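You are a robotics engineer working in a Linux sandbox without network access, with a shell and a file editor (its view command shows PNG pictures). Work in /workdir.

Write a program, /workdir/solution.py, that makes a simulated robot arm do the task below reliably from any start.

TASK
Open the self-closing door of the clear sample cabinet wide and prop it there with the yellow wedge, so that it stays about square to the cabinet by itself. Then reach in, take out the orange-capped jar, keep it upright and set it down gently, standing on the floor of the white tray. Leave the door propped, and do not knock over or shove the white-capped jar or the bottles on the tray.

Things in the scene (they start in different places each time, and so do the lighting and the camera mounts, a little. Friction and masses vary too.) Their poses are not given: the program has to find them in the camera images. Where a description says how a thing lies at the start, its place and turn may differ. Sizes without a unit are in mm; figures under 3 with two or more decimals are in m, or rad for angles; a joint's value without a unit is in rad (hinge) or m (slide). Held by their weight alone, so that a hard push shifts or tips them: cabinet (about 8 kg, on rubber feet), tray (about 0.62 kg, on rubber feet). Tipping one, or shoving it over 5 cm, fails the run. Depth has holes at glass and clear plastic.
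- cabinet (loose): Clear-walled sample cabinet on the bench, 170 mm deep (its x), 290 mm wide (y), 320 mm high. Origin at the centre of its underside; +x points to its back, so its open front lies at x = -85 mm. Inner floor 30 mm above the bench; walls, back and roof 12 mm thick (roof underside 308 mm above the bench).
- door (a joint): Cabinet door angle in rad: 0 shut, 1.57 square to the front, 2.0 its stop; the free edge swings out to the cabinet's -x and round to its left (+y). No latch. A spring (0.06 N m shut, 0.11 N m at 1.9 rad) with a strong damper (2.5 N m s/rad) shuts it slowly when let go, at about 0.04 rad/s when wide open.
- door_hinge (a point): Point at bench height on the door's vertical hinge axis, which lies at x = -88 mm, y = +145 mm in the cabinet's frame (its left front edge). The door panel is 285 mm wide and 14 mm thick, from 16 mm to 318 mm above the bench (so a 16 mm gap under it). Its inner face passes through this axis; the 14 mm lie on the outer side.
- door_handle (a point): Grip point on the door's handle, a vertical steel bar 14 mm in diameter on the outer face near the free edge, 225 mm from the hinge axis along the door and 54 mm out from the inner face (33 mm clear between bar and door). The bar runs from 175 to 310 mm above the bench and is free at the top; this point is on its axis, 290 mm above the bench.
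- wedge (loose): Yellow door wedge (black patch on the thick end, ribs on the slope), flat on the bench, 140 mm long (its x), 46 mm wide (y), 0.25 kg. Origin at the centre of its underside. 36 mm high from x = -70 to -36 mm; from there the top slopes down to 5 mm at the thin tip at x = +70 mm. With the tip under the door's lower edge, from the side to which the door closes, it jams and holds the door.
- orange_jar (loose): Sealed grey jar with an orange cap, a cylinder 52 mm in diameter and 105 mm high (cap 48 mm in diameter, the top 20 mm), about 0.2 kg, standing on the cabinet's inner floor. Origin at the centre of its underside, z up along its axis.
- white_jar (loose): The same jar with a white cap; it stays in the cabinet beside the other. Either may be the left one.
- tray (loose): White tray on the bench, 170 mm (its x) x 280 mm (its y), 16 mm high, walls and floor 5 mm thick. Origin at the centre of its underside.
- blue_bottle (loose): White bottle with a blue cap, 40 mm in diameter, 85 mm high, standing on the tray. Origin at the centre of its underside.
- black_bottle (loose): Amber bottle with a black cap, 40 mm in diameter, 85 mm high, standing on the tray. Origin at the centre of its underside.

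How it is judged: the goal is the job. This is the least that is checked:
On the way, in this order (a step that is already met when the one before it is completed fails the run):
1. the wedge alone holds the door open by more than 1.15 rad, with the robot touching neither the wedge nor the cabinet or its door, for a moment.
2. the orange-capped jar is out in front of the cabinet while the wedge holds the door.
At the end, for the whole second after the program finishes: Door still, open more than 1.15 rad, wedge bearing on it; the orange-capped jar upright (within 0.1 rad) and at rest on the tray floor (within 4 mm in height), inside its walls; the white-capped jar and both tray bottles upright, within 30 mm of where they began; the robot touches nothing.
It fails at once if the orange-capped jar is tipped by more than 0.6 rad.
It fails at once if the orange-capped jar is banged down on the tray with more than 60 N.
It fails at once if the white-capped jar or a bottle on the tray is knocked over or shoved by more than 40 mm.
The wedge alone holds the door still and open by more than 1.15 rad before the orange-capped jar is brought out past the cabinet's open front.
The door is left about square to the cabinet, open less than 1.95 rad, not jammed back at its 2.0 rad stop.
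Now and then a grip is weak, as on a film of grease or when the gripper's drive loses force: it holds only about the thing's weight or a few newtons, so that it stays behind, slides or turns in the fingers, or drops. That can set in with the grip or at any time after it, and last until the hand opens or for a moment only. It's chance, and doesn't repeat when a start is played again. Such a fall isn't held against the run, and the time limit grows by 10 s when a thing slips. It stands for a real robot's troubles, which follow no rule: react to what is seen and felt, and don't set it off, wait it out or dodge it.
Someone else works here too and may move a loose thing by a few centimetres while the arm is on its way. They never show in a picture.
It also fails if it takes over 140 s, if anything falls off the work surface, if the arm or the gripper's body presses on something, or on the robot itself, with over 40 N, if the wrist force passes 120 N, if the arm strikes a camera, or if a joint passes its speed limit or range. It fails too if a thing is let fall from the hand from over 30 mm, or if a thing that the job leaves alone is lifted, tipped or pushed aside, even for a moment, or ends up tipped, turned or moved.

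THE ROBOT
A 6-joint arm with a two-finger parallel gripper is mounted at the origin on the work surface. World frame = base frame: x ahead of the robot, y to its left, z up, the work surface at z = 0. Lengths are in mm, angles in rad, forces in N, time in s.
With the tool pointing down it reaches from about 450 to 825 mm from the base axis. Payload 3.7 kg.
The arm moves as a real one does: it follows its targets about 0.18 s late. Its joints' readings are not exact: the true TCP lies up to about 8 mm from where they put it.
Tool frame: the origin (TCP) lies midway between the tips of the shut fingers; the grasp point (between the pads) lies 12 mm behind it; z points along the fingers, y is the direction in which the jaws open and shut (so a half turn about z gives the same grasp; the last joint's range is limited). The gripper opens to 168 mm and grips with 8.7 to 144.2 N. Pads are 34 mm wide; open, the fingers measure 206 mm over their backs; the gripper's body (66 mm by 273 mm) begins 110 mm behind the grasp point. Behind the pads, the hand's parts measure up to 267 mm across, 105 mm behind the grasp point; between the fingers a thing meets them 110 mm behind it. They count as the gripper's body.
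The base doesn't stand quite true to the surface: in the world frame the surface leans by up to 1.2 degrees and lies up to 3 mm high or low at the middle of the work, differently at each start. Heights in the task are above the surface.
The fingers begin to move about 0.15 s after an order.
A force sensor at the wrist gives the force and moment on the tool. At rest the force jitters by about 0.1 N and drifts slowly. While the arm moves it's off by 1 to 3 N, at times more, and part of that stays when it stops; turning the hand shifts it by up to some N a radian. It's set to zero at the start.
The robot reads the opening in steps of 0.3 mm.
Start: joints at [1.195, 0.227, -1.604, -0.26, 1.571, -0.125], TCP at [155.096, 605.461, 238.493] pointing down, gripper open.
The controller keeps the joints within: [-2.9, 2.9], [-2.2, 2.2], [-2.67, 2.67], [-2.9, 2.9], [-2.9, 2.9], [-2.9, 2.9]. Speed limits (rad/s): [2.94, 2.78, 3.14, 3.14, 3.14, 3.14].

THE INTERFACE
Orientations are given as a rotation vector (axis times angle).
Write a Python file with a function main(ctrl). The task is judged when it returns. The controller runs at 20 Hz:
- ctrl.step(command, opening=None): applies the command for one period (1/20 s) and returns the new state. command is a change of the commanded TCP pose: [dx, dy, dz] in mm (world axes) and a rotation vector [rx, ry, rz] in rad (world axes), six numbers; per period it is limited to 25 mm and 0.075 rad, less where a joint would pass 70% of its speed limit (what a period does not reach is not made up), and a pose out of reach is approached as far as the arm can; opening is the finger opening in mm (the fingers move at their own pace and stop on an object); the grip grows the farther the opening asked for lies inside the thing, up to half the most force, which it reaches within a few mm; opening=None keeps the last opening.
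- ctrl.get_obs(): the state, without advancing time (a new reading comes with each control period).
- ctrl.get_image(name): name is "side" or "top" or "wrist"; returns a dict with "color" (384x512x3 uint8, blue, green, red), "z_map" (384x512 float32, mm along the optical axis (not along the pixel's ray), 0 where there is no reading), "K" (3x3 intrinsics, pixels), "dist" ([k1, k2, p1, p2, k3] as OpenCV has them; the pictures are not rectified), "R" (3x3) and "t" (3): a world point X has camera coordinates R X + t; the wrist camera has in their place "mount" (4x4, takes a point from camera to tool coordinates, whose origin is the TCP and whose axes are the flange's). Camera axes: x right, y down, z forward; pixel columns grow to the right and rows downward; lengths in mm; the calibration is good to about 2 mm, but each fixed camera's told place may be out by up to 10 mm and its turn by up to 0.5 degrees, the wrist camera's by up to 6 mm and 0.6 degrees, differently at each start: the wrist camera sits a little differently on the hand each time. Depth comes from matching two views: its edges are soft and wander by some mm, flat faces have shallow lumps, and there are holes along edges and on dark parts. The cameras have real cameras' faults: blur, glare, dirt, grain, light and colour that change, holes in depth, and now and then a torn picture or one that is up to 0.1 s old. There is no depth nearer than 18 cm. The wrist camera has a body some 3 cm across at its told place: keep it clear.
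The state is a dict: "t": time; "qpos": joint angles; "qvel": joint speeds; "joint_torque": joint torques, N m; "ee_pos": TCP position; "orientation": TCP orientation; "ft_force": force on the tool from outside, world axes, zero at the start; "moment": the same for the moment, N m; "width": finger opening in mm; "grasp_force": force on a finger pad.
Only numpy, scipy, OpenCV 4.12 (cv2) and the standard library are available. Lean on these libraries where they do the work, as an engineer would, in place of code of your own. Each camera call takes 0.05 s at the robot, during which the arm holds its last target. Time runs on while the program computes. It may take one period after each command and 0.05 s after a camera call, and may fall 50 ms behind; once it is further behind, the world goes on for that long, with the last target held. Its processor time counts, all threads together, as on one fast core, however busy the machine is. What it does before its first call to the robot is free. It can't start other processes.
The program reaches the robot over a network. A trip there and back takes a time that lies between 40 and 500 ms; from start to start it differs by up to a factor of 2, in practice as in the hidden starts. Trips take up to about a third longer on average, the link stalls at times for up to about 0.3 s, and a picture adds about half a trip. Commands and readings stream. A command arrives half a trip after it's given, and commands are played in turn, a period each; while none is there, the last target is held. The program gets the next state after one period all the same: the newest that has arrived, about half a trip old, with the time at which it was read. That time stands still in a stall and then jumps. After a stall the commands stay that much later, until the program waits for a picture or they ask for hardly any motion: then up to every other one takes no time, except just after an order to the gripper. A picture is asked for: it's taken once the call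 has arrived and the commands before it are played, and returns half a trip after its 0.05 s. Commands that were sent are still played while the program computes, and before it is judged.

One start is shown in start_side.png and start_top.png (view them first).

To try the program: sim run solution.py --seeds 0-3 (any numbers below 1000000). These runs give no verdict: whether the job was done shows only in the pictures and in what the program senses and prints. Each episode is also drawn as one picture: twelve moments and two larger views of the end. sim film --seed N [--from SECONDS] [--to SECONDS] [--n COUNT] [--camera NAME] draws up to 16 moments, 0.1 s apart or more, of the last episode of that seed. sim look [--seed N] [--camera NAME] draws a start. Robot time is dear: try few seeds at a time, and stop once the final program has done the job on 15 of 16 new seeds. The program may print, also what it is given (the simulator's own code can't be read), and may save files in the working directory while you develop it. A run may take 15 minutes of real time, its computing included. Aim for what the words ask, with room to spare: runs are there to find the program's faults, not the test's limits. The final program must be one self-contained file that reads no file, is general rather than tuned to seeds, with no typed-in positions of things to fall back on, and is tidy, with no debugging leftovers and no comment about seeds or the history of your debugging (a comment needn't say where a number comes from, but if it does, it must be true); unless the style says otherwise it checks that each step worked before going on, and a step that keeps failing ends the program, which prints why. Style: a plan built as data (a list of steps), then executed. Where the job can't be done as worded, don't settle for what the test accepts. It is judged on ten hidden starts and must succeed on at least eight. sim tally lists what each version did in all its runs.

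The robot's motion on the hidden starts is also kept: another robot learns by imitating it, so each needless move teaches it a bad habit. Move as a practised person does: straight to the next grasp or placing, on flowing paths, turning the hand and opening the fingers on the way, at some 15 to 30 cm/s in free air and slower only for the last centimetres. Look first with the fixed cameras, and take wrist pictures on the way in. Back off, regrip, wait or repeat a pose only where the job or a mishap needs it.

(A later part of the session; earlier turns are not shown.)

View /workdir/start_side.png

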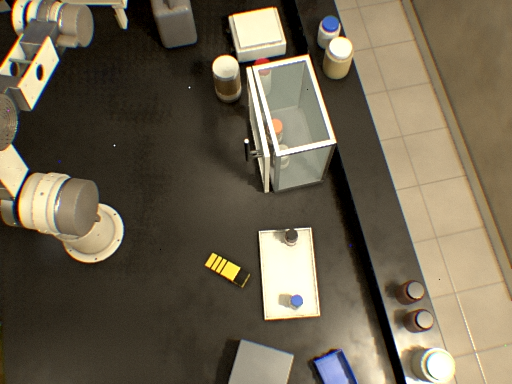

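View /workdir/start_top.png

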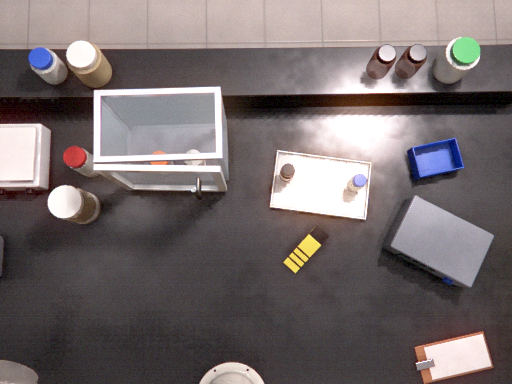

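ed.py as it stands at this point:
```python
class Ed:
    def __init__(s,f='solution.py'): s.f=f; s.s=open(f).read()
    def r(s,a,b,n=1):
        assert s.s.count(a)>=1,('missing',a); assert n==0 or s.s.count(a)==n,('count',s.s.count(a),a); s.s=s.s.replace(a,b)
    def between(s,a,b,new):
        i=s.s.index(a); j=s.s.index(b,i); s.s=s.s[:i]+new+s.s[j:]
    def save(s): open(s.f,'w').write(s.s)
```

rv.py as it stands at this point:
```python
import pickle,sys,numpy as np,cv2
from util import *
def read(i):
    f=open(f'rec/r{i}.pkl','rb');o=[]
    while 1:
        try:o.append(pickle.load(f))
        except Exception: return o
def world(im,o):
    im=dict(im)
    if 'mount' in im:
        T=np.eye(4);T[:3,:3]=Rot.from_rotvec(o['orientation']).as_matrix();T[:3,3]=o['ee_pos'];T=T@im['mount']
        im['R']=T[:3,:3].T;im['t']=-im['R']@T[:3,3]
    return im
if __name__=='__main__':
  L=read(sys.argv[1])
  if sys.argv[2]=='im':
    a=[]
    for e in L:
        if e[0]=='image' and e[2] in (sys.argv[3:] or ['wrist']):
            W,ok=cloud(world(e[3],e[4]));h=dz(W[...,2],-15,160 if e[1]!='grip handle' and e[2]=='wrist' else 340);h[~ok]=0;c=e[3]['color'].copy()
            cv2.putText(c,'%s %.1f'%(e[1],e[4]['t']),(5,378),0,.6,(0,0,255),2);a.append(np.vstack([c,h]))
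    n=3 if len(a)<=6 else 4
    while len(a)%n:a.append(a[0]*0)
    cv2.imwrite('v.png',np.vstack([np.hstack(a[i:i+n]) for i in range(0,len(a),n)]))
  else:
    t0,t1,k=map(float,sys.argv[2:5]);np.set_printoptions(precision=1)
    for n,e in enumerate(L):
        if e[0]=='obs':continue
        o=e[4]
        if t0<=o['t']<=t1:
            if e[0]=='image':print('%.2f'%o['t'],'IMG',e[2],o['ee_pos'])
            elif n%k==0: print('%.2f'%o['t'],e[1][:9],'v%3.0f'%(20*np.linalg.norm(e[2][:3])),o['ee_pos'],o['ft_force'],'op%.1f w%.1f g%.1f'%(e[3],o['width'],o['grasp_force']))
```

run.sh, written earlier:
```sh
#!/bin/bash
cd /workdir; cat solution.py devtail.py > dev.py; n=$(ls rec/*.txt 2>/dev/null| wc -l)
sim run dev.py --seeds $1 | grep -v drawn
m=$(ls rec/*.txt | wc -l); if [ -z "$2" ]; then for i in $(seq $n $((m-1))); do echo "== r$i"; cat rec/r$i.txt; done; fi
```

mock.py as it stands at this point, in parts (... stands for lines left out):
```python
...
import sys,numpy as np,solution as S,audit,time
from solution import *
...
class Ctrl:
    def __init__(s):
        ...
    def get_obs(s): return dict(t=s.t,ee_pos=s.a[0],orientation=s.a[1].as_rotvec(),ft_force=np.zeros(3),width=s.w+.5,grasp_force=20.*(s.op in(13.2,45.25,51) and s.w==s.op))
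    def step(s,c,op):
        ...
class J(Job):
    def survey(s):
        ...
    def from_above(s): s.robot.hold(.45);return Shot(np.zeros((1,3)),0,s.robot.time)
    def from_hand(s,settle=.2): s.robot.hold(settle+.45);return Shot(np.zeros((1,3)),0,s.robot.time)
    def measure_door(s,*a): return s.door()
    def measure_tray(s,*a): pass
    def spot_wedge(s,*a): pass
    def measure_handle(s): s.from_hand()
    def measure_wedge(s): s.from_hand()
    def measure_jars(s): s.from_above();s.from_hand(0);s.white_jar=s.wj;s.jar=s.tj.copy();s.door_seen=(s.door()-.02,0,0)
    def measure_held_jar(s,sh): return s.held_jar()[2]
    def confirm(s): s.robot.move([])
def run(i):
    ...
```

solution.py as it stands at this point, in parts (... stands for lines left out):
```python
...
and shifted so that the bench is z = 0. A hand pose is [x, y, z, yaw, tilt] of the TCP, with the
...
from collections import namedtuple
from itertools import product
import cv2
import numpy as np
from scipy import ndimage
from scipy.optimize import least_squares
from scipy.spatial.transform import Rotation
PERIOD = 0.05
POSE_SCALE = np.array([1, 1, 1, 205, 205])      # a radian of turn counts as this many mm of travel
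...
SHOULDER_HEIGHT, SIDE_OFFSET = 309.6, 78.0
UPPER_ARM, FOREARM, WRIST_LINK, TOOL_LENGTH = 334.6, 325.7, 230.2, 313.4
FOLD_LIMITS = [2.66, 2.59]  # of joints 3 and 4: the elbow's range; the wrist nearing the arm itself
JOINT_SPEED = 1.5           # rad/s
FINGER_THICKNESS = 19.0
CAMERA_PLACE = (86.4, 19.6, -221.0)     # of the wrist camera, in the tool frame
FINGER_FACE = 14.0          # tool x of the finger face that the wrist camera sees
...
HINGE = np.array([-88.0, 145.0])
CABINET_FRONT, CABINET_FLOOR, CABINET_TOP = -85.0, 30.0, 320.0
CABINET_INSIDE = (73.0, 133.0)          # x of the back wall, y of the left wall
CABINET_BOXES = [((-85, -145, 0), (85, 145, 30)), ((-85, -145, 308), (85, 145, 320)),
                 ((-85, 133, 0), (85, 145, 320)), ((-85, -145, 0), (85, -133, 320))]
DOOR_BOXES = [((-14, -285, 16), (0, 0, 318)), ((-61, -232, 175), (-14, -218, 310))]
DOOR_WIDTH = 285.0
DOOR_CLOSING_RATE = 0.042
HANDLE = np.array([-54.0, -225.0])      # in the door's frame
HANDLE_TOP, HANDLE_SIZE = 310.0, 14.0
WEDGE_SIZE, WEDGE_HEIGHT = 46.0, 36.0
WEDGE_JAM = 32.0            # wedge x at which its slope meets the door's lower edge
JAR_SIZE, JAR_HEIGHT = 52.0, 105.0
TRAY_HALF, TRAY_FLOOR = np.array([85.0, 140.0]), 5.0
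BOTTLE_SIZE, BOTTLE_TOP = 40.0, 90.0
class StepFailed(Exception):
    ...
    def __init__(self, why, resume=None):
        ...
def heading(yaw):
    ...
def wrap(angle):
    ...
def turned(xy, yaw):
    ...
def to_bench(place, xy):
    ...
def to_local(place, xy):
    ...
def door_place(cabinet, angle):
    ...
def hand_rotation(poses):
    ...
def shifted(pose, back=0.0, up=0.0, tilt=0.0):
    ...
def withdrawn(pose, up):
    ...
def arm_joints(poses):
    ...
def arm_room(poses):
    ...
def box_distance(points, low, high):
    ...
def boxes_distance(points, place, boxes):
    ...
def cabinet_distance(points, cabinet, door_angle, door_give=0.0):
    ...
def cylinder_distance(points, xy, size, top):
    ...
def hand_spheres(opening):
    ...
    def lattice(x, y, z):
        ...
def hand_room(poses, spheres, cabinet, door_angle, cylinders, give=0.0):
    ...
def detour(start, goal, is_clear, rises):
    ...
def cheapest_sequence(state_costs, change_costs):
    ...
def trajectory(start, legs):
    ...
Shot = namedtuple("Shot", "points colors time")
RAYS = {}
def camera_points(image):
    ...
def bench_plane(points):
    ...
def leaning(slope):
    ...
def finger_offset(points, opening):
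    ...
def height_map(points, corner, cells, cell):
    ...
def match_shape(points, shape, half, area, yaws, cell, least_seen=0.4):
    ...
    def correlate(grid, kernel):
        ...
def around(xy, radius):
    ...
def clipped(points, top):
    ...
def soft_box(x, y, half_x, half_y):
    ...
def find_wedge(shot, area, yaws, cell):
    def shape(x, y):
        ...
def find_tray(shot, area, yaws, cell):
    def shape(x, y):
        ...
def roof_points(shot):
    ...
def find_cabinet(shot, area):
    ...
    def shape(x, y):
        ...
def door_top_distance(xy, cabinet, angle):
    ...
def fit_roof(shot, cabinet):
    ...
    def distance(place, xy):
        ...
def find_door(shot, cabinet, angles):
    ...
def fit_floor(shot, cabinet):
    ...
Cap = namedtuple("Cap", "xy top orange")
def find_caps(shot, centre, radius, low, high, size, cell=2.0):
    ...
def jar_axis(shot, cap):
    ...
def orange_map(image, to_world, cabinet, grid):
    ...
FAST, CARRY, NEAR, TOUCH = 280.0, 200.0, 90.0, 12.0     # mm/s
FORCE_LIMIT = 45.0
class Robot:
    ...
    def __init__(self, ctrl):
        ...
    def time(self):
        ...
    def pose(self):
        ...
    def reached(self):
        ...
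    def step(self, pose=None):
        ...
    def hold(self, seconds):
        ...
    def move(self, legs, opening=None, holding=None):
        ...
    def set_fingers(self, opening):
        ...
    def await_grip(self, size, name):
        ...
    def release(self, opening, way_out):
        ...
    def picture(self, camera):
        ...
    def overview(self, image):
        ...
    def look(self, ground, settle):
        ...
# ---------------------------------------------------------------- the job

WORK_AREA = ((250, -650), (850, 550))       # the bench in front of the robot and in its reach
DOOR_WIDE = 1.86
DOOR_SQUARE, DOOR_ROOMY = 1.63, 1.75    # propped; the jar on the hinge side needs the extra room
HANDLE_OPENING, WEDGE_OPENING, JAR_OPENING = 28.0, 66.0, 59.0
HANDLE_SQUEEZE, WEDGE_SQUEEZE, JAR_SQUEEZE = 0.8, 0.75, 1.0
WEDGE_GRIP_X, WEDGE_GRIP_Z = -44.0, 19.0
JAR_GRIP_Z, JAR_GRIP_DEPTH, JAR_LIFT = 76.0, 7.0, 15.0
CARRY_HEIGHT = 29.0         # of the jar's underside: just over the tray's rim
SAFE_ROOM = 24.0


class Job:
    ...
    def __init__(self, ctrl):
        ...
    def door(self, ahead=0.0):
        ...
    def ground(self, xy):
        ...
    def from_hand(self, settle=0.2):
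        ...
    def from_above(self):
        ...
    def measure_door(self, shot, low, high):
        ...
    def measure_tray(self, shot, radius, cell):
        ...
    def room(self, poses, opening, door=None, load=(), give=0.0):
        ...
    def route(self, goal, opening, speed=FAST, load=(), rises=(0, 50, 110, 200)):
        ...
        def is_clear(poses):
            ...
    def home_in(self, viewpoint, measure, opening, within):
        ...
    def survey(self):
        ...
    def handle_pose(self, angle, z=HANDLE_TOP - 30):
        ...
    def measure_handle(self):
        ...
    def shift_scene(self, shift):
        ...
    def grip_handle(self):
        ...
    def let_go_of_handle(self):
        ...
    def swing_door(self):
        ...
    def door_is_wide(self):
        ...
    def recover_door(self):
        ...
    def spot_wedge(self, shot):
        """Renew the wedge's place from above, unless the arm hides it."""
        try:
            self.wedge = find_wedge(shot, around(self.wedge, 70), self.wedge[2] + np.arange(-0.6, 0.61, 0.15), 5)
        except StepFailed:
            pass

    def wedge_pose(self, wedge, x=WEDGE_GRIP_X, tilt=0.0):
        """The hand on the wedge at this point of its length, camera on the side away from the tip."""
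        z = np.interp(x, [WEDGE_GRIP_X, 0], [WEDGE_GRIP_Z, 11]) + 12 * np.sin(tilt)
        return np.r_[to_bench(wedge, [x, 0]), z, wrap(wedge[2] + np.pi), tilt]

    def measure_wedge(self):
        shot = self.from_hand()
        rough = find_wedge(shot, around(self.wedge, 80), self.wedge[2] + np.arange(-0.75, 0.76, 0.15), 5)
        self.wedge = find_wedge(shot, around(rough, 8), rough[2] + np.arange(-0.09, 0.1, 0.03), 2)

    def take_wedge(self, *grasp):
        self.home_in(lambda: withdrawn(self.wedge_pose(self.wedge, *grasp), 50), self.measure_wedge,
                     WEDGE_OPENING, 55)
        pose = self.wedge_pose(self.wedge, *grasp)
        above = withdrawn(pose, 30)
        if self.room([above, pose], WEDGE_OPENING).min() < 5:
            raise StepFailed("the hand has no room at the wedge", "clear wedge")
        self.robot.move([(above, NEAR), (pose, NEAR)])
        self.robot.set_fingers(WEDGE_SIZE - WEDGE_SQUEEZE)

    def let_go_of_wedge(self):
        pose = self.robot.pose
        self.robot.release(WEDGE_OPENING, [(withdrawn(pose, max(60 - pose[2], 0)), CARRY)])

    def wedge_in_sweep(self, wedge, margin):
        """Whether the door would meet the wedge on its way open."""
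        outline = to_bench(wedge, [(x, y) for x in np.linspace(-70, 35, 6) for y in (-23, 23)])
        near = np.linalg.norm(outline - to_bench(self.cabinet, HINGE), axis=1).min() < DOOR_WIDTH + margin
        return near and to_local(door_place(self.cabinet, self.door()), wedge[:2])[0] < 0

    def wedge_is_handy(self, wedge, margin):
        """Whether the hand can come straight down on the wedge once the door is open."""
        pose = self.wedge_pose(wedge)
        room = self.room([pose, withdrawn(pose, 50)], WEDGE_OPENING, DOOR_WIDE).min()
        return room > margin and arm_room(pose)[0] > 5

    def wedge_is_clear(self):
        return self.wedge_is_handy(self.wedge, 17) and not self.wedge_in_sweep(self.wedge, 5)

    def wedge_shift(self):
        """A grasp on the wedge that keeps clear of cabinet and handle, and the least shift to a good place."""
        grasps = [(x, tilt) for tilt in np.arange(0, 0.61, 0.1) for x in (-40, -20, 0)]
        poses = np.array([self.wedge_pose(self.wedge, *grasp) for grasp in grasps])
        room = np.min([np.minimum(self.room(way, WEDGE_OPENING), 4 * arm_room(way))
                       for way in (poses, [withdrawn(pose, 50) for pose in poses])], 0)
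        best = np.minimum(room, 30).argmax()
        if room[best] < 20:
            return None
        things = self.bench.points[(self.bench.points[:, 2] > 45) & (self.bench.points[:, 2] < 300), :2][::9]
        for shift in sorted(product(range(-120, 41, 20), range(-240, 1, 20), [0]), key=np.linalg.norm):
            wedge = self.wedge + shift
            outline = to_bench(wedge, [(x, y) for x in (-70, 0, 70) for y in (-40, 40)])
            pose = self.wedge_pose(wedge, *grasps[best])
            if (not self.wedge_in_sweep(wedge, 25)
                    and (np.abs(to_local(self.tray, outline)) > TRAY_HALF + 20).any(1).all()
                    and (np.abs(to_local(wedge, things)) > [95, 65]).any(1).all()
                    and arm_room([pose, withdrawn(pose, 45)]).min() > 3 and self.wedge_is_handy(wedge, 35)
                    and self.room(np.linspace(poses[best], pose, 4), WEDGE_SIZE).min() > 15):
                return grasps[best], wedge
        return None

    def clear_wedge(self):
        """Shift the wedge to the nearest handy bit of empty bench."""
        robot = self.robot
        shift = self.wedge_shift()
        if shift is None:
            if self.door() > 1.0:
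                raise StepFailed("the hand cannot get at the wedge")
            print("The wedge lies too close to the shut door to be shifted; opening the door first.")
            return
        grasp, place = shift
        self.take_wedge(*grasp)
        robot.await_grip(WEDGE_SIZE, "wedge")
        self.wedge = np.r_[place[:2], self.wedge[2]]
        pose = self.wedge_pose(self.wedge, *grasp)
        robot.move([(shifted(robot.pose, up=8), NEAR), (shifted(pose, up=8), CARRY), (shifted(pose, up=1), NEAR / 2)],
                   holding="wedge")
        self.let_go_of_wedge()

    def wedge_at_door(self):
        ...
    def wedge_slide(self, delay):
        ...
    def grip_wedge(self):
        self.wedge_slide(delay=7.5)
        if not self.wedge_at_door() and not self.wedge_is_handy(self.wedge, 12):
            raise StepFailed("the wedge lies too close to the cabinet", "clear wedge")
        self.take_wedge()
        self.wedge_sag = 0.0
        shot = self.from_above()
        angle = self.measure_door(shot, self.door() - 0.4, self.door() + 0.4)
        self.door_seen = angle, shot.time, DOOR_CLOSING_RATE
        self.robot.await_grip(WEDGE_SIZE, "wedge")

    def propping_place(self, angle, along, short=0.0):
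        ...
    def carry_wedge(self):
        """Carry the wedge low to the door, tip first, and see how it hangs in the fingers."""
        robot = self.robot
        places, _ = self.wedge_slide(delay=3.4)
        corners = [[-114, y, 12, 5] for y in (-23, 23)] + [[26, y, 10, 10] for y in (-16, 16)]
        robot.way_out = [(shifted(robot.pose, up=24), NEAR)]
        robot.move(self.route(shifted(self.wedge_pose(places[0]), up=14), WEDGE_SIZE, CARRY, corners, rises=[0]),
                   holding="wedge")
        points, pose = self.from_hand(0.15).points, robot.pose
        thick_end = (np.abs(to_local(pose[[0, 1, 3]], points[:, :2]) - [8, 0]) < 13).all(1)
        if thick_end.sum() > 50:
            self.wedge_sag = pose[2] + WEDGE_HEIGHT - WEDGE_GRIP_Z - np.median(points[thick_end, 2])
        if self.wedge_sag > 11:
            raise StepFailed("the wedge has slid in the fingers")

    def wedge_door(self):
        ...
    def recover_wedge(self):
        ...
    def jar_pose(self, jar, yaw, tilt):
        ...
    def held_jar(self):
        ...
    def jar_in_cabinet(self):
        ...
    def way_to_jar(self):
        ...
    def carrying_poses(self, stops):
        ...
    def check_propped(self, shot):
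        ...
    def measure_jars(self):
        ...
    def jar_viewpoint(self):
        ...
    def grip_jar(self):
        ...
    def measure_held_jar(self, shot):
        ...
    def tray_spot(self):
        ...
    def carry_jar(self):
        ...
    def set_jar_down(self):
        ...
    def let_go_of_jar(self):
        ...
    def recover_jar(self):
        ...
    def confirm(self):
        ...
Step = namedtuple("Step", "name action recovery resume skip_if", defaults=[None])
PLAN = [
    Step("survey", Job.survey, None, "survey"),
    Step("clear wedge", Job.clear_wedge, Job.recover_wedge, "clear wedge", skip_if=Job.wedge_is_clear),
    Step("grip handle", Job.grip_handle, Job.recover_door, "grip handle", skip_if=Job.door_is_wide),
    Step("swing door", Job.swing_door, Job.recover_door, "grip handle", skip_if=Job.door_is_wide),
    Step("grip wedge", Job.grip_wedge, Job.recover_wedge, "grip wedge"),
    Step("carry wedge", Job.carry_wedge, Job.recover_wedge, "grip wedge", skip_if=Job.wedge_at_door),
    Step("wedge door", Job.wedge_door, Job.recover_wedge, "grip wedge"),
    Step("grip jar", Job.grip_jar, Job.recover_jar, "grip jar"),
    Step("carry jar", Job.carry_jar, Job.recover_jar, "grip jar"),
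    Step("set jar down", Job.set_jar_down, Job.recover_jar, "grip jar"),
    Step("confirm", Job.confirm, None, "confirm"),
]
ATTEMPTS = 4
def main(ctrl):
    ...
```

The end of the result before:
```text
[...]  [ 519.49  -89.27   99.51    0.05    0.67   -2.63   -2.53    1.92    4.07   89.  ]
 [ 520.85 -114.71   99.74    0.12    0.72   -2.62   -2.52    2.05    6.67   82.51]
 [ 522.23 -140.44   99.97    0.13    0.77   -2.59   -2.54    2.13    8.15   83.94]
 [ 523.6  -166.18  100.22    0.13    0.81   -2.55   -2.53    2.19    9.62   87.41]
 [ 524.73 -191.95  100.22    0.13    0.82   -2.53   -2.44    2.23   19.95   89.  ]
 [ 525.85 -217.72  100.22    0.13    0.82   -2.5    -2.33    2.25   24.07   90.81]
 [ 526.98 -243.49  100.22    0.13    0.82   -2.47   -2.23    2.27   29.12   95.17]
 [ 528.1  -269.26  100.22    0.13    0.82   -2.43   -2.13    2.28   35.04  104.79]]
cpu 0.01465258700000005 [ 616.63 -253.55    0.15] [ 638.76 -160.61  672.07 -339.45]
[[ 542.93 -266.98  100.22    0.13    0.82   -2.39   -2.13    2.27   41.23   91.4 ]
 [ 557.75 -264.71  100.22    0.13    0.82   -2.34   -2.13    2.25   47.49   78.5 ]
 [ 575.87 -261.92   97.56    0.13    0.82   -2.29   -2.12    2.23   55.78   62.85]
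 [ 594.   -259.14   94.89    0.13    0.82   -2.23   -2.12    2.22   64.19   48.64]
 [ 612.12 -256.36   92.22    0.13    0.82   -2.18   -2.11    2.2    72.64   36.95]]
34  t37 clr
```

```bash
cd /workdir; cat > t8.py <<'E'
from mock import *
for i in(54,94):
    j=J(Ctrl());j.g=np.random.default_rng(i);j.survey();j.door_seen=(1.8,0,0);print(j.cabinet,j.wedge,j.tray,to_local(j.cabinet,j.wedge[:2]))
    for x in(-40,-20,0):
        P=np.array([j.wedge_pose(j.wedge,x,t) for t in np.arange(0,.61,.1)]);W=[withdrawn(p,50) for p in P]
        print(x,j.room(P,66).round(),j.room(W,66).round(),arm_room(P).round(),arm_room(W).round())
E
python3 t8.py
```

```text
[666.01 111.12  -0.11] [ 442.28 -107.1     2.42] [ 594.74 -298.54    0.07] [-198.59 -241.32]
-40 [ 8.  7.  7.  7. 16. 26. 36.] [ 8.  7.  7. 18. 33. 50. 68.] [ 47.  33.  22.  14.  11.  13. -15.] [ 51.  33.  18.   4.  -5.  -9. -14.]
-20 [ 8.  7. 12. 22. 32. 43. 54.] [ 8.  7. 20. 35. 51. 69. 87.] [ 38.  24.  14.   7.   5.   7. -28.] [ 42.  25.   9.  -4. -12. -15. -30.]
0 [ 9. 18. 28. 39. 50. 62. 74.] [  9.  22.  37.  53.  71.  89. 107.] [ 29.  16.   6.  -0.  -1.  -7. -40.] [ 33.  16.   1. -11. -19. -21. -46.]
[667.1  163.8    0.06] [524.2  -88.94   2.44] [ 608.12 -324.61    0.03] [-157.24 -244.07]
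-40 [ 4. -6. -6. -5. -6. -6. -6.] [ 4. -5. -6. -5. -5. -2. 12.] [86. 71. 60. 51. 46. 45. 39.] [89. 71. 56. 42. 32. 26. 24.]
-20 [-3. -5. -6. -6. -6. -6.  1.] [-4. -4. -5. -6. -1. 13. 31.] [76. 63. 51. 43. 39. 39. 30.] [80. 62. 47. 34. 25. 19. 18.]
0 [-4. -5. -6. -5. -2.  7. 17.] [-4. -3. -6.  0. 15. 32. 51.] [67. 54. 43. 36. 32. 32. 21.] [71. 54. 39. 26. 17. 12. 12.]
```

```bash
cd /workdir; python3 - <<'E'
from ed import Ed
e=Ed()
e.r("WEDGE_GRIP_X, WEDGE_GRIP_Z = -44.0, 19.0","WEDGE_GRIP_X, WEDGE_GRIP_Z = -36.0, 19.0")
e.between("    def wedge_pose(","    def measure_wedge",'''    def wedge_pose(self, wedge, aside=0.0, x=WEDGE_GRIP_X, tilt=0.0):
        """The hand on the wedge at point x of its length, camera on the side away from the tip.

        With `aside` the hand keeps that far to the right, and the closing jaws draw the wedge over.
        """
        z = np.interp(x, [WEDGE_GRIP_X, 0], [WEDGE_GRIP_Z, 11]) + 12 * np.sin(tilt)
        return np.r_[to_bench(wedge, [x, aside]), z, wrap(wedge[2] + np.pi), tilt]

    def wedge_room(self, wedge, grasp, door):
        """Room for the hand on its last way down to the wedge; the arm's own room counts fourfold."""
        pose = self.wedge_pose(wedge, *grasp)
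        way = [pose, withdrawn(pose, 50)]
        return min(self.room(way, WEDGE_OPENING + 2 * grasp[0], door).min(), 4 * arm_room(way).min())

    def straight_grasp(self, wedge, margin):
        """The grasp from straight above, with the door open, that has this much room; None if none has."""
        for aside in (0, 10, 20, 30):
            if self.wedge_room(wedge, [aside], DOOR_WIDE) > margin:
                return [aside]
        return None

''')
e.between("    def take_wedge(","    def let_go_of_wedge",'''    def take_wedge(self, choose_grasp):
        """Look at the wedge from just above it, come down and start closing the fingers."""
        def grasp():
            chosen = choose_grasp()
            if chosen is None or self.wedge_room(self.wedge, chosen, self.door()) < 6:
                raise StepFailed("the hand has no room at the wedge", "clear wedge")
            return chosen

        self.home_in(lambda: withdrawn(self.wedge_pose(self.wedge, *grasp()), 50), self.measure_wedge,
                     WEDGE_OPENING + 2 * grasp()[0], 55)
        pose = self.wedge_pose(self.wedge, *grasp())
        self.robot.move([(withdrawn(pose, 32), NEAR), (pose, NEAR)], WEDGE_OPENING + 2 * grasp()[0])
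        self.robot.set_fingers(WEDGE_SIZE - WEDGE_SQUEEZE)

''')
e.between("    def wedge_is_handy(","    def clear_wedge",'''    def wedge_is_clear(self):
        return self.straight_grasp(self.wedge, 22) is not None and not self.wedge_in_sweep(self.wedge, 5)

    def wedge_shift(self):
        """A grasp on the wedge that keeps clear of cabinet and handle, and the nearest good place for it."""
        grasps = [(aside, x, tilt) for tilt in np.arange(0, 0.61, 0.15) for aside in (0, 30) for x in (-36, -18, 0)]
        rooms = [self.wedge_room(self.wedge, grasp, self.door()) for grasp in grasps]
        if max(rooms) < 20:
            return None
        grasp = grasps[np.minimum(rooms, 30).argmax()]
        start = self.wedge_pose(self.wedge, *grasp)
        things = self.bench.points[(self.bench.points[:, 2] > 45) & (self.bench.points[:, 2] < 300), :2][::9]
        for shift in sorted(product(range(-120, 41, 20), range(-240, 1, 20), [0]), key=np.linalg.norm):
            wedge = self.wedge + shift
            outline = to_bench(wedge, [(x, y) for x in (-70, 0, 70) for y in (-40, 40)])
            pose = self.wedge_pose(wedge, 0, *grasp[1:])
            if (not self.wedge_in_sweep(wedge, 25)
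                    and (np.abs(to_local(self.tray, outline)) > TRAY_HALF + 15).any(1).all()
                    and (np.abs(to_local(wedge, things)) > [95, 65]).any(1).all()
                    and arm_room([pose, withdrawn(pose, 45)]).min() > 3
                    and self.room(np.linspace(start, pose, 4), WEDGE_SIZE).min() > 15
                    and self.straight_grasp(wedge, 35)):
                return grasp, wedge
        return None

''')
e.r("self.take_wedge(*grasp)","self.take_wedge(lambda: grasp)")
e.r("pose = self.wedge_pose(self.wedge, *grasp)\n        robot.move([(shifted","pose = self.wedge_pose(self.wedge, 0, *grasp[1:])\n        robot.move([(shifted")
e.r("""        if not self.wedge_at_door() and not self.wedge_is_handy(self.wedge, 12):
            raise StepFailed("the wedge lies too close to the cabinet", "clear wedge")
        self.take_wedge()
""","""        self.take_wedge(lambda: self.straight_grasp(self.wedge, 16))
""")
e.r("[[-114, y, 12, 5] for y in (-23, 23)] + [[26, y, 10, 10] for y in (-16, 16)]","[[-106, y, 12, 5] for y in (-23, 23)] + [[26, y, 10, 10] for y in (-16, 16)]")
e.r("- [8, 0]) < 13)","- [13, 0]) < 13)")
e.save()
E
export OMP_NUM_THREADS=1; python3 mock.py 0 200 | grep -v "^ *cab" | grep -vE "^[0-9]+  t[0-9]+ carry jar"
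```

```bash
cd /workdir; ./run.sh 6,110,127,129 2>&1 | cut -c1-330
```

```text
The wedge lies too close to the shut door to be shifted; opening the door first.
The wedge lies too close to the shut door to be shifted; opening the door first.
The wedge lies too close to the shut door to be shifted; opening the door first.
0  t37 clr 
6  t36 clr 
29  t40 clr 
30  t33 grip jar r1@23.3 F0 q4 -2.57 s17
34  t37 clr 
44  t37 clr 
45  t38 clr 
65  t34 confirm r6@33.9 F0
74  t37 clr grip jar r0@27.9 F0 | carry jar r1@30.5 F0 q4 -2.55 s20
81  t36 clr 
83  t36 clr 
86  t37 clr 
89 FAIL grip wedge: the hand has no room at the wedge;  t43 clr grip handle r7@18.4 F0 q3 -2.62
93  t36 clr 
101  t37 clr 
112  t37 clr 
122  t36 clr 
132  t37 clr 
142 FAIL grip jar: no clear way for the hand was found; END t18 
162 FAIL grip jar: no clear way for the hand was found; END t24 clr 
164  t39 clr confirm r5@38.5 F0
165 FAIL grip wedge: the hand has no room at the wedge;  t43 clr 
175  t37 clr 
181  t37 clr 
193  t36 clr clear wedge r3@2.8 F0
196  t37 clr 
199  t37 clr
```

```text
seed 6: ran (38.43 s, 1.24 s of it while the program computed)
  peaks (forces smoothed over 0.04 s; joint_speed as a share of its limit): {'wrist_N': 30.01, 'joint_speed': 0.5}
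  printed:
    rec 13
    Done after 37.0 s.
seed 110: ran (41.85 s, 1.55 s of it while the program computed)
  peaks (forces smoothed over 0.04 s; joint_speed as a share of its limit): {'wrist_N': 28.1, 'joint_speed': 0.48}
  printed:
    rec 16
    Done after 40.4 s.
seed 127: stopped at 34.18 s: the force at the wrist passed 120 N (34.18 s, 1.27 s of it while the program computed)
  peaks (forces smoothed over 0.04 s; joint_speed as a share of its limit): {'wrist_N': 120.95, 'joint_speed': 0.57}
  printed:
    rec 14
    18.0 s, carry wedge: the wedge slipped from the fingers
    19.4 s, grip wedge: the door has shut too far to be wedged
seed 129: ran (35.78 s, 1.19 s of it while the program computed)
  peaks (forces smoothed over 0.04 s; joint_speed as a share of its limit): {'wrist_N': 26.92, 'joint_speed': 0.45}
  printed:
    rec 15
    Done after 34.4 s.
4 run
== r13
0.8 survey cpu 0.47 door [0.06 0.79 0.02] cab [655.6   13.08   0.09] wedge [ 351.   -261.      2.39] sag 0.0 floor 5.3 gf 0.0 
7.0 grip handle cpu 0.28 door [-0.    6.34  0.  ] cab [656.02  13.58   0.09] gf 13.4 [ 0.95  2.97 -5.23]
10.6 swing door cpu 0.26 door [ 1.86 10.08  0.04] gf 0.0 
16.2 grip wedge cpu 0.58 door [ 1.63 15.97  0.04] wedge [ 351.43 -253.5     2.33] sag 0.0 floor 3.0 gf 25.6 
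19.0 carry wedge cpu 0.13 door [ 1.63 15.97  0.04] wedge [ 351.43 -253.5     2.33] sag 0.7 floor 1.6 gf 25.9 
21.1 wedge door cpu 0.05 door [ 1.75 21.1   0.  ] wedge [392.9  131.95   1.48] sag 0.7 floor 1.6 gf 26.1 
   grasp [0.35 0.86] room [5.91 5.14 2.96] [5.91 5.4  5.28] jar [-23.76  30.51] white [-25.76 -52.43]
28.0 grip jar cpu 0.80 door [ 1.7  27.77  0.  ] cab [652.54  15.97   0.09] jar [626.08  44.17  29.62] [ 579. -234.  619. -400.] gf 24.0 
   held [-4.  1.] [-4.02  1.1 ] top over tcp 35.0
32.4 carry jar cpu 0.24 door [ 1.7  27.77  0.  ] jar [626.08  44.17  29.62] [ 579. -234.  619. -400.] gf 24.0 
   held [-4.18  1.33] [-4.41  1.07] top over tcp 35.7
35.1 set jar down cpu 0.37 door [ 1.7  27.77  0.  ] jar [ 589.24 -314.99    5.  ] [ 581. -234.  620. -401.] gf 24.0 
37.0 confirm cpu 0.13 door [ 1.7  36.51  0.  ] gf 0.0 
== r14
1.1 survey cpu 0.73 door [0.   1.1  0.02] cab [698.94  25.25   0.1 ] wedge [ 446.   -118.      2.76] sag 0.0 floor -7.0 gf 0.0 
7.7 grip handle cpu 0.27 door [-0.03  6.95  0.  ] cab [693.67  20.1    0.1 ] gf 12.3 [ 0.28 -0.92  1.13]
11.5 swing door cpu 0.27 door [ 1.86 10.85  0.04] gf 0.0 
16.9 grip wedge cpu 0.48 door [ 1.65 16.72  0.04] wedge [ 440.73 -121.15    2.7 ] sag 0.0 floor -11.3 gf 32.4 
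   FAIL the wedge slipped from the fingers
18.0 carry wedge cpu 0.07 door [ 1.65 16.72  0.04] wedge [ 440.73 -121.15    2.7 ] sag 0.0 floor -11.3 gf 0.0 
19.4 recover carry wedge cpu 0.13 door [ 1.54 19.37  0.04] wedge [ 481.   -125.      5.72] sag 0.0 floor -11.3 gf 0.0 
   FAIL the door has shut too far to be wedged
19.4 grip wedge cpu 0.00 door [ 1.54 19.37  0.04] wedge [ 481.   -125.      5.72] sag 0.0 floor -11.3 gf 0.0 
20.7 recover grip wedge cpu 0.16 door [ 1.5  20.68  0.04] wedge [ 495.   -132.      5.72] sag 0.0 floor -11.3 gf 0.0 
25.9 grip handle cpu 0.25 door [ 1.34 25.17  0.  ] cab [694.22  23.35   0.1 ] gf 13.1 [ 0.28 -0.92  1.13]
27.9 swing door cpu 0.19 door [ 1.86 27.2   0.04] gf 0.0 
33.8 grip wedge cpu 0.65 door [ 1.86 27.2   0.04] wedge [ 483.56 -125.75    5.81] sag 0.0 floor -12.3 gf 0.0 
== r15
0.7 survey cpu 0.70 door [0.   0.71 0.02] cab [684.59  77.79   0.11] wedge [ 457.   -331.      1.67] sag 0.0 floor -7.8 gf 0.0 
6.7 grip handle cpu 0.20 door [-0.01  6.08  0.  ] cab [691.66  76.02   0.11] gf 12.9 [-0.78 -1.29  0.52]
10.2 swing door cpu 0.34 door [1.86 9.79 0.04] gf 0.0 
16.2 grip wedge cpu 0.50 door [ 1.62 15.93  0.04] wedge [ 459.07 -319.77    1.7 ] sag 0.0 floor -11.5 gf 25.9 
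19.4 carry wedge cpu 0.16 door [ 1.62 15.93  0.04] wedge [ 459.07 -319.77    1.7 ] sag 1.4 floor -12.2 gf 25.9 
21.2 wedge door cpu 0.04 door [ 1.63 21.16  0.  ] wedge [390.25 168.69   1.62] sag 1.4 floor -12.2 gf 25.8 
   grasp [-0.13  0.74] room [19.63 19.58 19.54] [35.64 28.12 19.61] jar [-40.72 -59.23] white [-34.68  36.09]
26.1 grip jar cpu 0.73 door [ 1.58 25.8   0.  ] cab [690.21  78.75   0.11] jar [656.02  15.52  29.58] [ 641. -342.  612. -174.] gf 23.5 
   held [-3.4   0.06] [-3.69  0.77] top over tcp 35.1
30.0 carry jar cpu 0.18 door [ 1.58 25.8   0.  ] jar [656.02  15.52  29.58] [ 641. -342.  612. -174.] gf 23.5 
   held [-2.73  1.41] [-3.24  2.36] top over tcp 34.3
32.6 set jar down cpu 0.38 door [ 1.58 25.8   0.  ] jar [ 577.04 -263.27    5.  ] [ 637. -340.  610. -172.] gf 23.5 
34.4 confirm cpu 0.12 door [ 1.58 33.94  0.  ] gf 0.0 
== r16
0.8 survey cpu 0.72 door [0.   0.81 0.02] cab [645.04 107.33   0.11] wedge [428.   -44.     2.91] sag 0.0 floor -8.3 gf 0.0 
8.1 clear wedge cpu 0.61 door [0.   0.81 0.02] wedge [428.   -84.     2.97] sag 0.0 floor -10.5 gf 67.1 
13.0 grip handle cpu 0.22 door [-0.02 12.36  0.  ] cab [660.12 109.5    0.11] gf 13.6 [-1.99  0.78 -1.71]
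16.6 swing door cpu 0.35 door [ 1.86 16.15  0.04] gf 0.0 
22.0 grip wedge cpu 0.57 door [ 1.65 21.8   0.04] wedge [433.09 -84.82   3.12] sag 0.0 floor -8.7 gf 25.9 
24.7 carry wedge cpu 0.19 door [ 1.65 21.8   0.04] wedge [433.09 -84.82   3.12] sag 2.6 floor -12.1 gf 26.9 
26.5 wedge door cpu 0.04 door [ 1.63 26.46  0.  ] wedge [378.95 203.92   1.62] sag 2.6 floor -12.1 gf 25.7 
   grasp [-0.17  0.74] room [12.15 10.75 10.82] [31.88 30.82 17.43] jar [-38.55 -56.07] white [-38.37  32.58]
31.6 grip jar cpu 0.57 door [ 1.6  31.43  0.  ] cab [660.97 111.98   0.11] jar [628.75  52.05  30.46] [ 634. -190.  647. -375.] gf 22.6 
   held [-4.68  0.16] [-4.54  0.45] top over tcp 34.9
35.8 carry jar cpu 0.20 door [ 1.6  31.43  0.  ] jar [628.75  52.05  30.46] [ 634. -190.  647. -375.] gf 22.5 
   held [-4.7   1.93] [-4.19  2.23] top over tcp 34.2
38.5 set jar down cpu 0.55 door [ 1.6  31.43  0.  ] jar [ 608.62 -277.84    5.  ] [ 631. -191.  648. -376.] gf 22.5 
40.4 confirm cpu 0.21 door [ 1.62 39.93  0.  ] gf 0.0 
r13 grip handle r9@6.1 F3 | swing door r99@7.0 F30 | grip wedge r18@11.6 F3 | carry wedge r24@18.4 F8 | wedge door r7@20.1 F26 q3 -2.62 | grip jar r3@28.0 F24 q3 -2.64 q4 -2.51 s27 | carry jar r2@28.6 F5 q3 -2.66 q4 -2.56 s17 | set jar down r13@34.7 F3 | confirm r9@35.8 F6
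r14 grip handle r7@6.8 F4 | swing door r99@7.8 F21 | grip wedge r17@12.6 F3 | carry wedge r47@18.0 F4 | recover carry wedge r44@18.7 F2 | recover grip wedge r44@20.0 F1 | grip handle r11@25.0 F6 | swing door r99@26.0 F22 | grip wedge r16@28.9 F4
r15 grip handle r8@5.8 F5 | swing door r99@6.7 F28 | grip wedge r16@11.2 F4 | carry wedge r50@18.9 F7 | wedge door r23@20.5 F20 | grip jar r19@25.4 F17 q3 -2.60 | carry jar r20@26.6 F4 q4 -2.55 s18 | set jar down r29@32.2 F8 | confirm r25@33.1 F9
r16 clear wedge r16@4.2 F8 q3 -2.62 | grip handle r6@12.1 F5 | swing door r99@13.1 F22 | grip wedge r17@17.7 F4 | carry wedge r30@24.1 F8 | wedge door r34@26.5 F28 q3 -2.60 | grip jar r10@30.7 F25 q3 -2.62 | carry jar r12@33.9 F4 q3 -2.60 q4 -2.56 s17 | set jar down r21@38.1 F4 | confirm r16@39.2 F7
```

```bash
cd /workdir; python3 rv.py 14 im top wrist; python3 rv.py 14 16.5 19.5 1 | head -50; python3 rv.py 13 19 21.6 2; sim film --seed 127 --from 16.8 --to 20 --n 8 --camera side
```

View /workdir/v.png

```text
16.72 IMG top [ 473.3 -136.7   14.3]
16.77 grip wedg v  0 [ 473.4 -136.8   14.3] [ 0.2 -0.7 -0.6] op45.2 w46.7 g0.3
16.80 grip wedg v  0 [ 473.4 -136.8   14.3] [ 0.6 -0.3 -1.4] op45.2 w46.0 g20.4
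16.87 grip wedg v  0 [ 473.4 -136.8   14.3] [ 0.1 -0.1 -0.2] op45.2 w46.0 g32.4
16.92 carry wed v  3 [ 473.4 -136.8   14.3] [-0.7 -0.   2.1] op45.2 w46.0 g32.8
16.96 carry wed v 15 [ 473.4 -136.8   14.3] [-0.1 -2.5  0.4] op45.2 w46.0 g7.5
17.02 carry wed v 34 [ 473.4 -136.7   14.2] [0.4 0.  2.5] op45.2 w45.7 g26.0
17.07 carry wed v 56 [ 473.4 -136.7   14.2] [ 0.9 -0.5  2.6] op45.2 w45.7 g26.1
17.11 carry wed v 75 [ 473.4 -136.7   14.1] [ 0.9 -0.6  2.3] op45.2 w45.7 g26.1
17.17 carry wed v 84 [ 473.4 -136.7   14. ] [ 0.9 -0.5  2.2] op45.2 w45.7 g26.1
17.23 carry wed v 82 [ 473.3 -136.7   13.9] [ 1.1 -0.6  2.2] op45.2 w45.7 g26.1
17.26 carry wed v 86 [ 473.3 -136.7   13.9] [ 1.2 -0.3  2.2] op45.2 w45.7 g26.1
17.32 carry wed v114 [ 473.3 -136.7   13.9] [ 1.1 -0.4  2.2] op45.2 w45.7 g26.2
17.37 carry wed v154 [ 473.3 -136.7   13.9] [ 0.9 -1.3  2.1] op45.2 w45.7 g26.2
17.43 carry wed v184 [ 473.2 -136.6   13.8] [ 1.6 -1.4  2.2] op45.2 w45.7 g26.1
17.47 carry wed v198 [ 473.  -136.5   13.7] [ 1.6 -1.   1.6] op45.2 w45.7 g26.1
17.52 carry wed v200 [ 472.4 -136.1   13.8] [ 0.6 -0.4 -2.3] op45.2 w45.7 g26.1
17.57 carry wed v200 [ 471.6 -135.7   14.4] [ 0.6 -0.1 -3.9] op45.2 w45.7 g26.0
17.62 carry wed v200 [ 471.1 -135.5   16.3] [ 0.9 -0.1 -4.2] op45.2 w45.7 g25.8
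17.67 carry wed v200 [ 470.9 -135.3   19.4] [ 0.6 -0.5 -4.1] op45.2 w45.7 g25.5
17.73 carry wed v200 [ 471.3 -135.1   24.4] [-0.4  0.1 -4. ] op45.2 w45.7 g24.8
17.76 carry wed v199 [ 471.8 -134.7   27.7] [ 0.2 -0.8 -1.8] op45.2 w45.7 g24.1
17.81 carry wed v192 [ 472.2 -133.1   32.2] [ 0.8 -2.4 -1.5] op45.2 w45.7 g22.5
17.87 carry wed v170 [ 471.3 -128.7   35.8] [ 0.4 -2.  -1.5] op45.2 w45.7 g19.9
17.92 carry wed v134 [ 469.2 -122.9   37.5] [ 1.1 -2.2  1.1] op45.2 w45.7 g12.1
17.97 carry wed v 94 [ 466.2 -115.3   37.8] [ 0.7 -2.4  0.5] op45.2 w45.4 g0.0
18.02 carry wed v 61 [ 463.  -106.9   37.7] [ 0.6 -1.9 -0.3] op45.2 w45.4 g0.0
18.07 recover c v  0 [459.6 -97.8  37.4] [ 1.2 -0.3  0.3] op66.0 w45.1 g0.0
18.11 recover c v  0 [456.8 -90.1  37. ] [ 0.6 -0.9  0.4] op66.0 w45.1 g0.0
18.17 recover c v  0 [452.7 -79.2  36.5] [ 2.   0.7 -0.4] op66.0 w45.1 g0.0
18.23 recover c v  0 [448.7 -68.3  36. ] [0.7 1.2 1.3] op66.0 w45.1 g0.0
18.27 recover c v  0 [445.8 -60.5  35.6] [ 0.3  0.4 -0.6] op66.0 w45.1 g0.0
18.32 recover c v  7 [442.4 -51.3  35.2] [ 0.4  1.3 -0.2] op66.0 w45.1 g0.0
18.37 recover c v 32 [439.2 -42.4  34.8] [ 0.9  1.3 -0.2] op66.0 w45.1 g0.0
18.42 recover c v 70 [436.3 -34.4  34.4] [ 0.1  1.7 -0.2] op66.0 w45.1 g0.0
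18.47 recover c v100 [433.9 -27.5  34.1] [0.8 1.4 0.8] op66.0 w45.1 g0.0
18.52 recover c v106 [431.9 -21.5  33.6] [0.3 1.7 0.2] op66.0 w45.1 g0.0
18.56 recover c v 83 [431.  -19.1  33.3] [0.2 1.5 0.6] op66.0 w45.1 g0.0
18.62 recover c v 45 [430.  -16.6  33. ] [ 0.5  1.3 -0.1] op66.0 w47.9 g0.0
18.67 recover c v 15 [429.6 -15.7  32.8] [-0.4  0.4 -0.7] op66.0 w53.7 g0.0
18.73 recover c v  2 [429.4 -15.5  32.7] [ 0.  -0.1 -0.5] op66.0 w61.4 g0.0
19.37 IMG top [427.7 -15.4  54. ]
19.47 recover g v  0 [427.3 -15.3  53.5] [ 0.4 -0.1 -0.4] op66.0 w66.0 g0.0
19.00 IMG wrist [421.8  -6.2  32.9]
19.10 wedge doo v 15 [421.8  -6.2  32.7] [-0.4 -0.8 -2.6] op45.2 w45.7 g25.9
19.20 wedge doo v 56 [421.8  -6.   32.6] [-0.4 -0.6 -2.5] op45.2 w45.7 g25.9
19.30 wedge doo v 84 [421.8  -5.7  32.5] [-0.1 -0.5 -2.5] op45.2 w45.7 g25.9
19.40 wedge doo v 84 [421.8  -5.5  32.5] [-0.4 -0.6 -2.4] op45.2 w45.7 g25.9
19.50 wedge doo v 88 [422.2  -5.2  32.5] [-0.5 -0.7 -2.4] op45.2 w45.7 g25.9
19.60 wedge doo v 90 [423.2  -3.6  31.8] [ 0.4 -1.8 -0.7] op45.2 w45.7 g25.9
19.69 wedge doo v 90 [422.3   0.3  28.3] [-0.1 -1.  -1.1] op45.2 w45.7 g25.9
19.80 wedge doo v 83 [419.4   7.7  22.3] [ 0.2 -1.  -3.5] op45.2 w45.7 g25.9
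19.90 wedge doo v 68 [419.   14.5  20.4] [ 0.4 -3.9 12.6] op45.2 w45.7 g25.9
20.01 wedge doo v 60 [418.6  23.5  20.5] [ 0.5 -5.  17.5] op45.2 w45.7 g25.9
20.10 wedge doo v 59 [417.6  31.5  20.6] [ 0.7 -5.5 18.2] op45.2 w45.7 g25.9
20.15 wedge doo v 59 [417.   35.9  20.6] [ 0.9 -4.4 18.8] op45.2 w45.7 g25.9
20.15 wedge doo v 59 [417.   35.9  20.6] [ 0.9 -4.4 18.8] op45.2 w45.7 g25.9
20.41 wedge doo v 59 [411.6  54.6  20.8] [ 2.3 -7.5 17.5] op45.2 w45.7 g25.9
20.50 wedge doo v 59 [409.5  58.1  20.9] [ 3.3 -9.3 14.6] op45.2 w45.7 g25.8
20.60 wedge doo v 56 [408.4  60.1  20.9] [  1.4 -10.7  18.8] op45.2 w45.7 g26.1
20.70 wedge doo v 35 [406.7  62.6  20.9] [  1.7 -12.7  19.8] op45.2 w45.7 g25.9
20.80 wedge doo v  9 [404.3  66.7  21. ] [  1.8 -14.4  19.3] op45.2 w45.7 g25.9
20.89 wedge doo v  0 [401.9  71.2  21. ] [  0.7 -15.1  21.3] op66.0 w45.7 g26.0
21.00 wedge doo v  0 [399.2  76.9  21. ] [  0.5 -14.8  20.7] op66.0 w45.7 g26.0
21.10 wedge doo v  0 [396.9  82.3  21. ] [  2.1 -16.3  19.6] op66.0 w45.7 g26.1
21.27 grip jar v 32 [393.9  90.4  21. ] [  2.  -12.1  19.1] op66.0 w45.7 g26.1
21.38 grip jar v125 [393.  93.  21.] [  2.8 -10.3  18.8] op66.0 w45.7 g26.2
21.47 grip jar v204 [392.1  95.2  20.6] [ 0.7 -0.2  0.8] op66.0 w47.6 g0.0
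21.57 grip jar v247 [390.3  96.9  19.6] [-1.  -0.5  0. ] op59.0 w60.2 g0.0
picture: /workdir/pics/part_2_127.png
```

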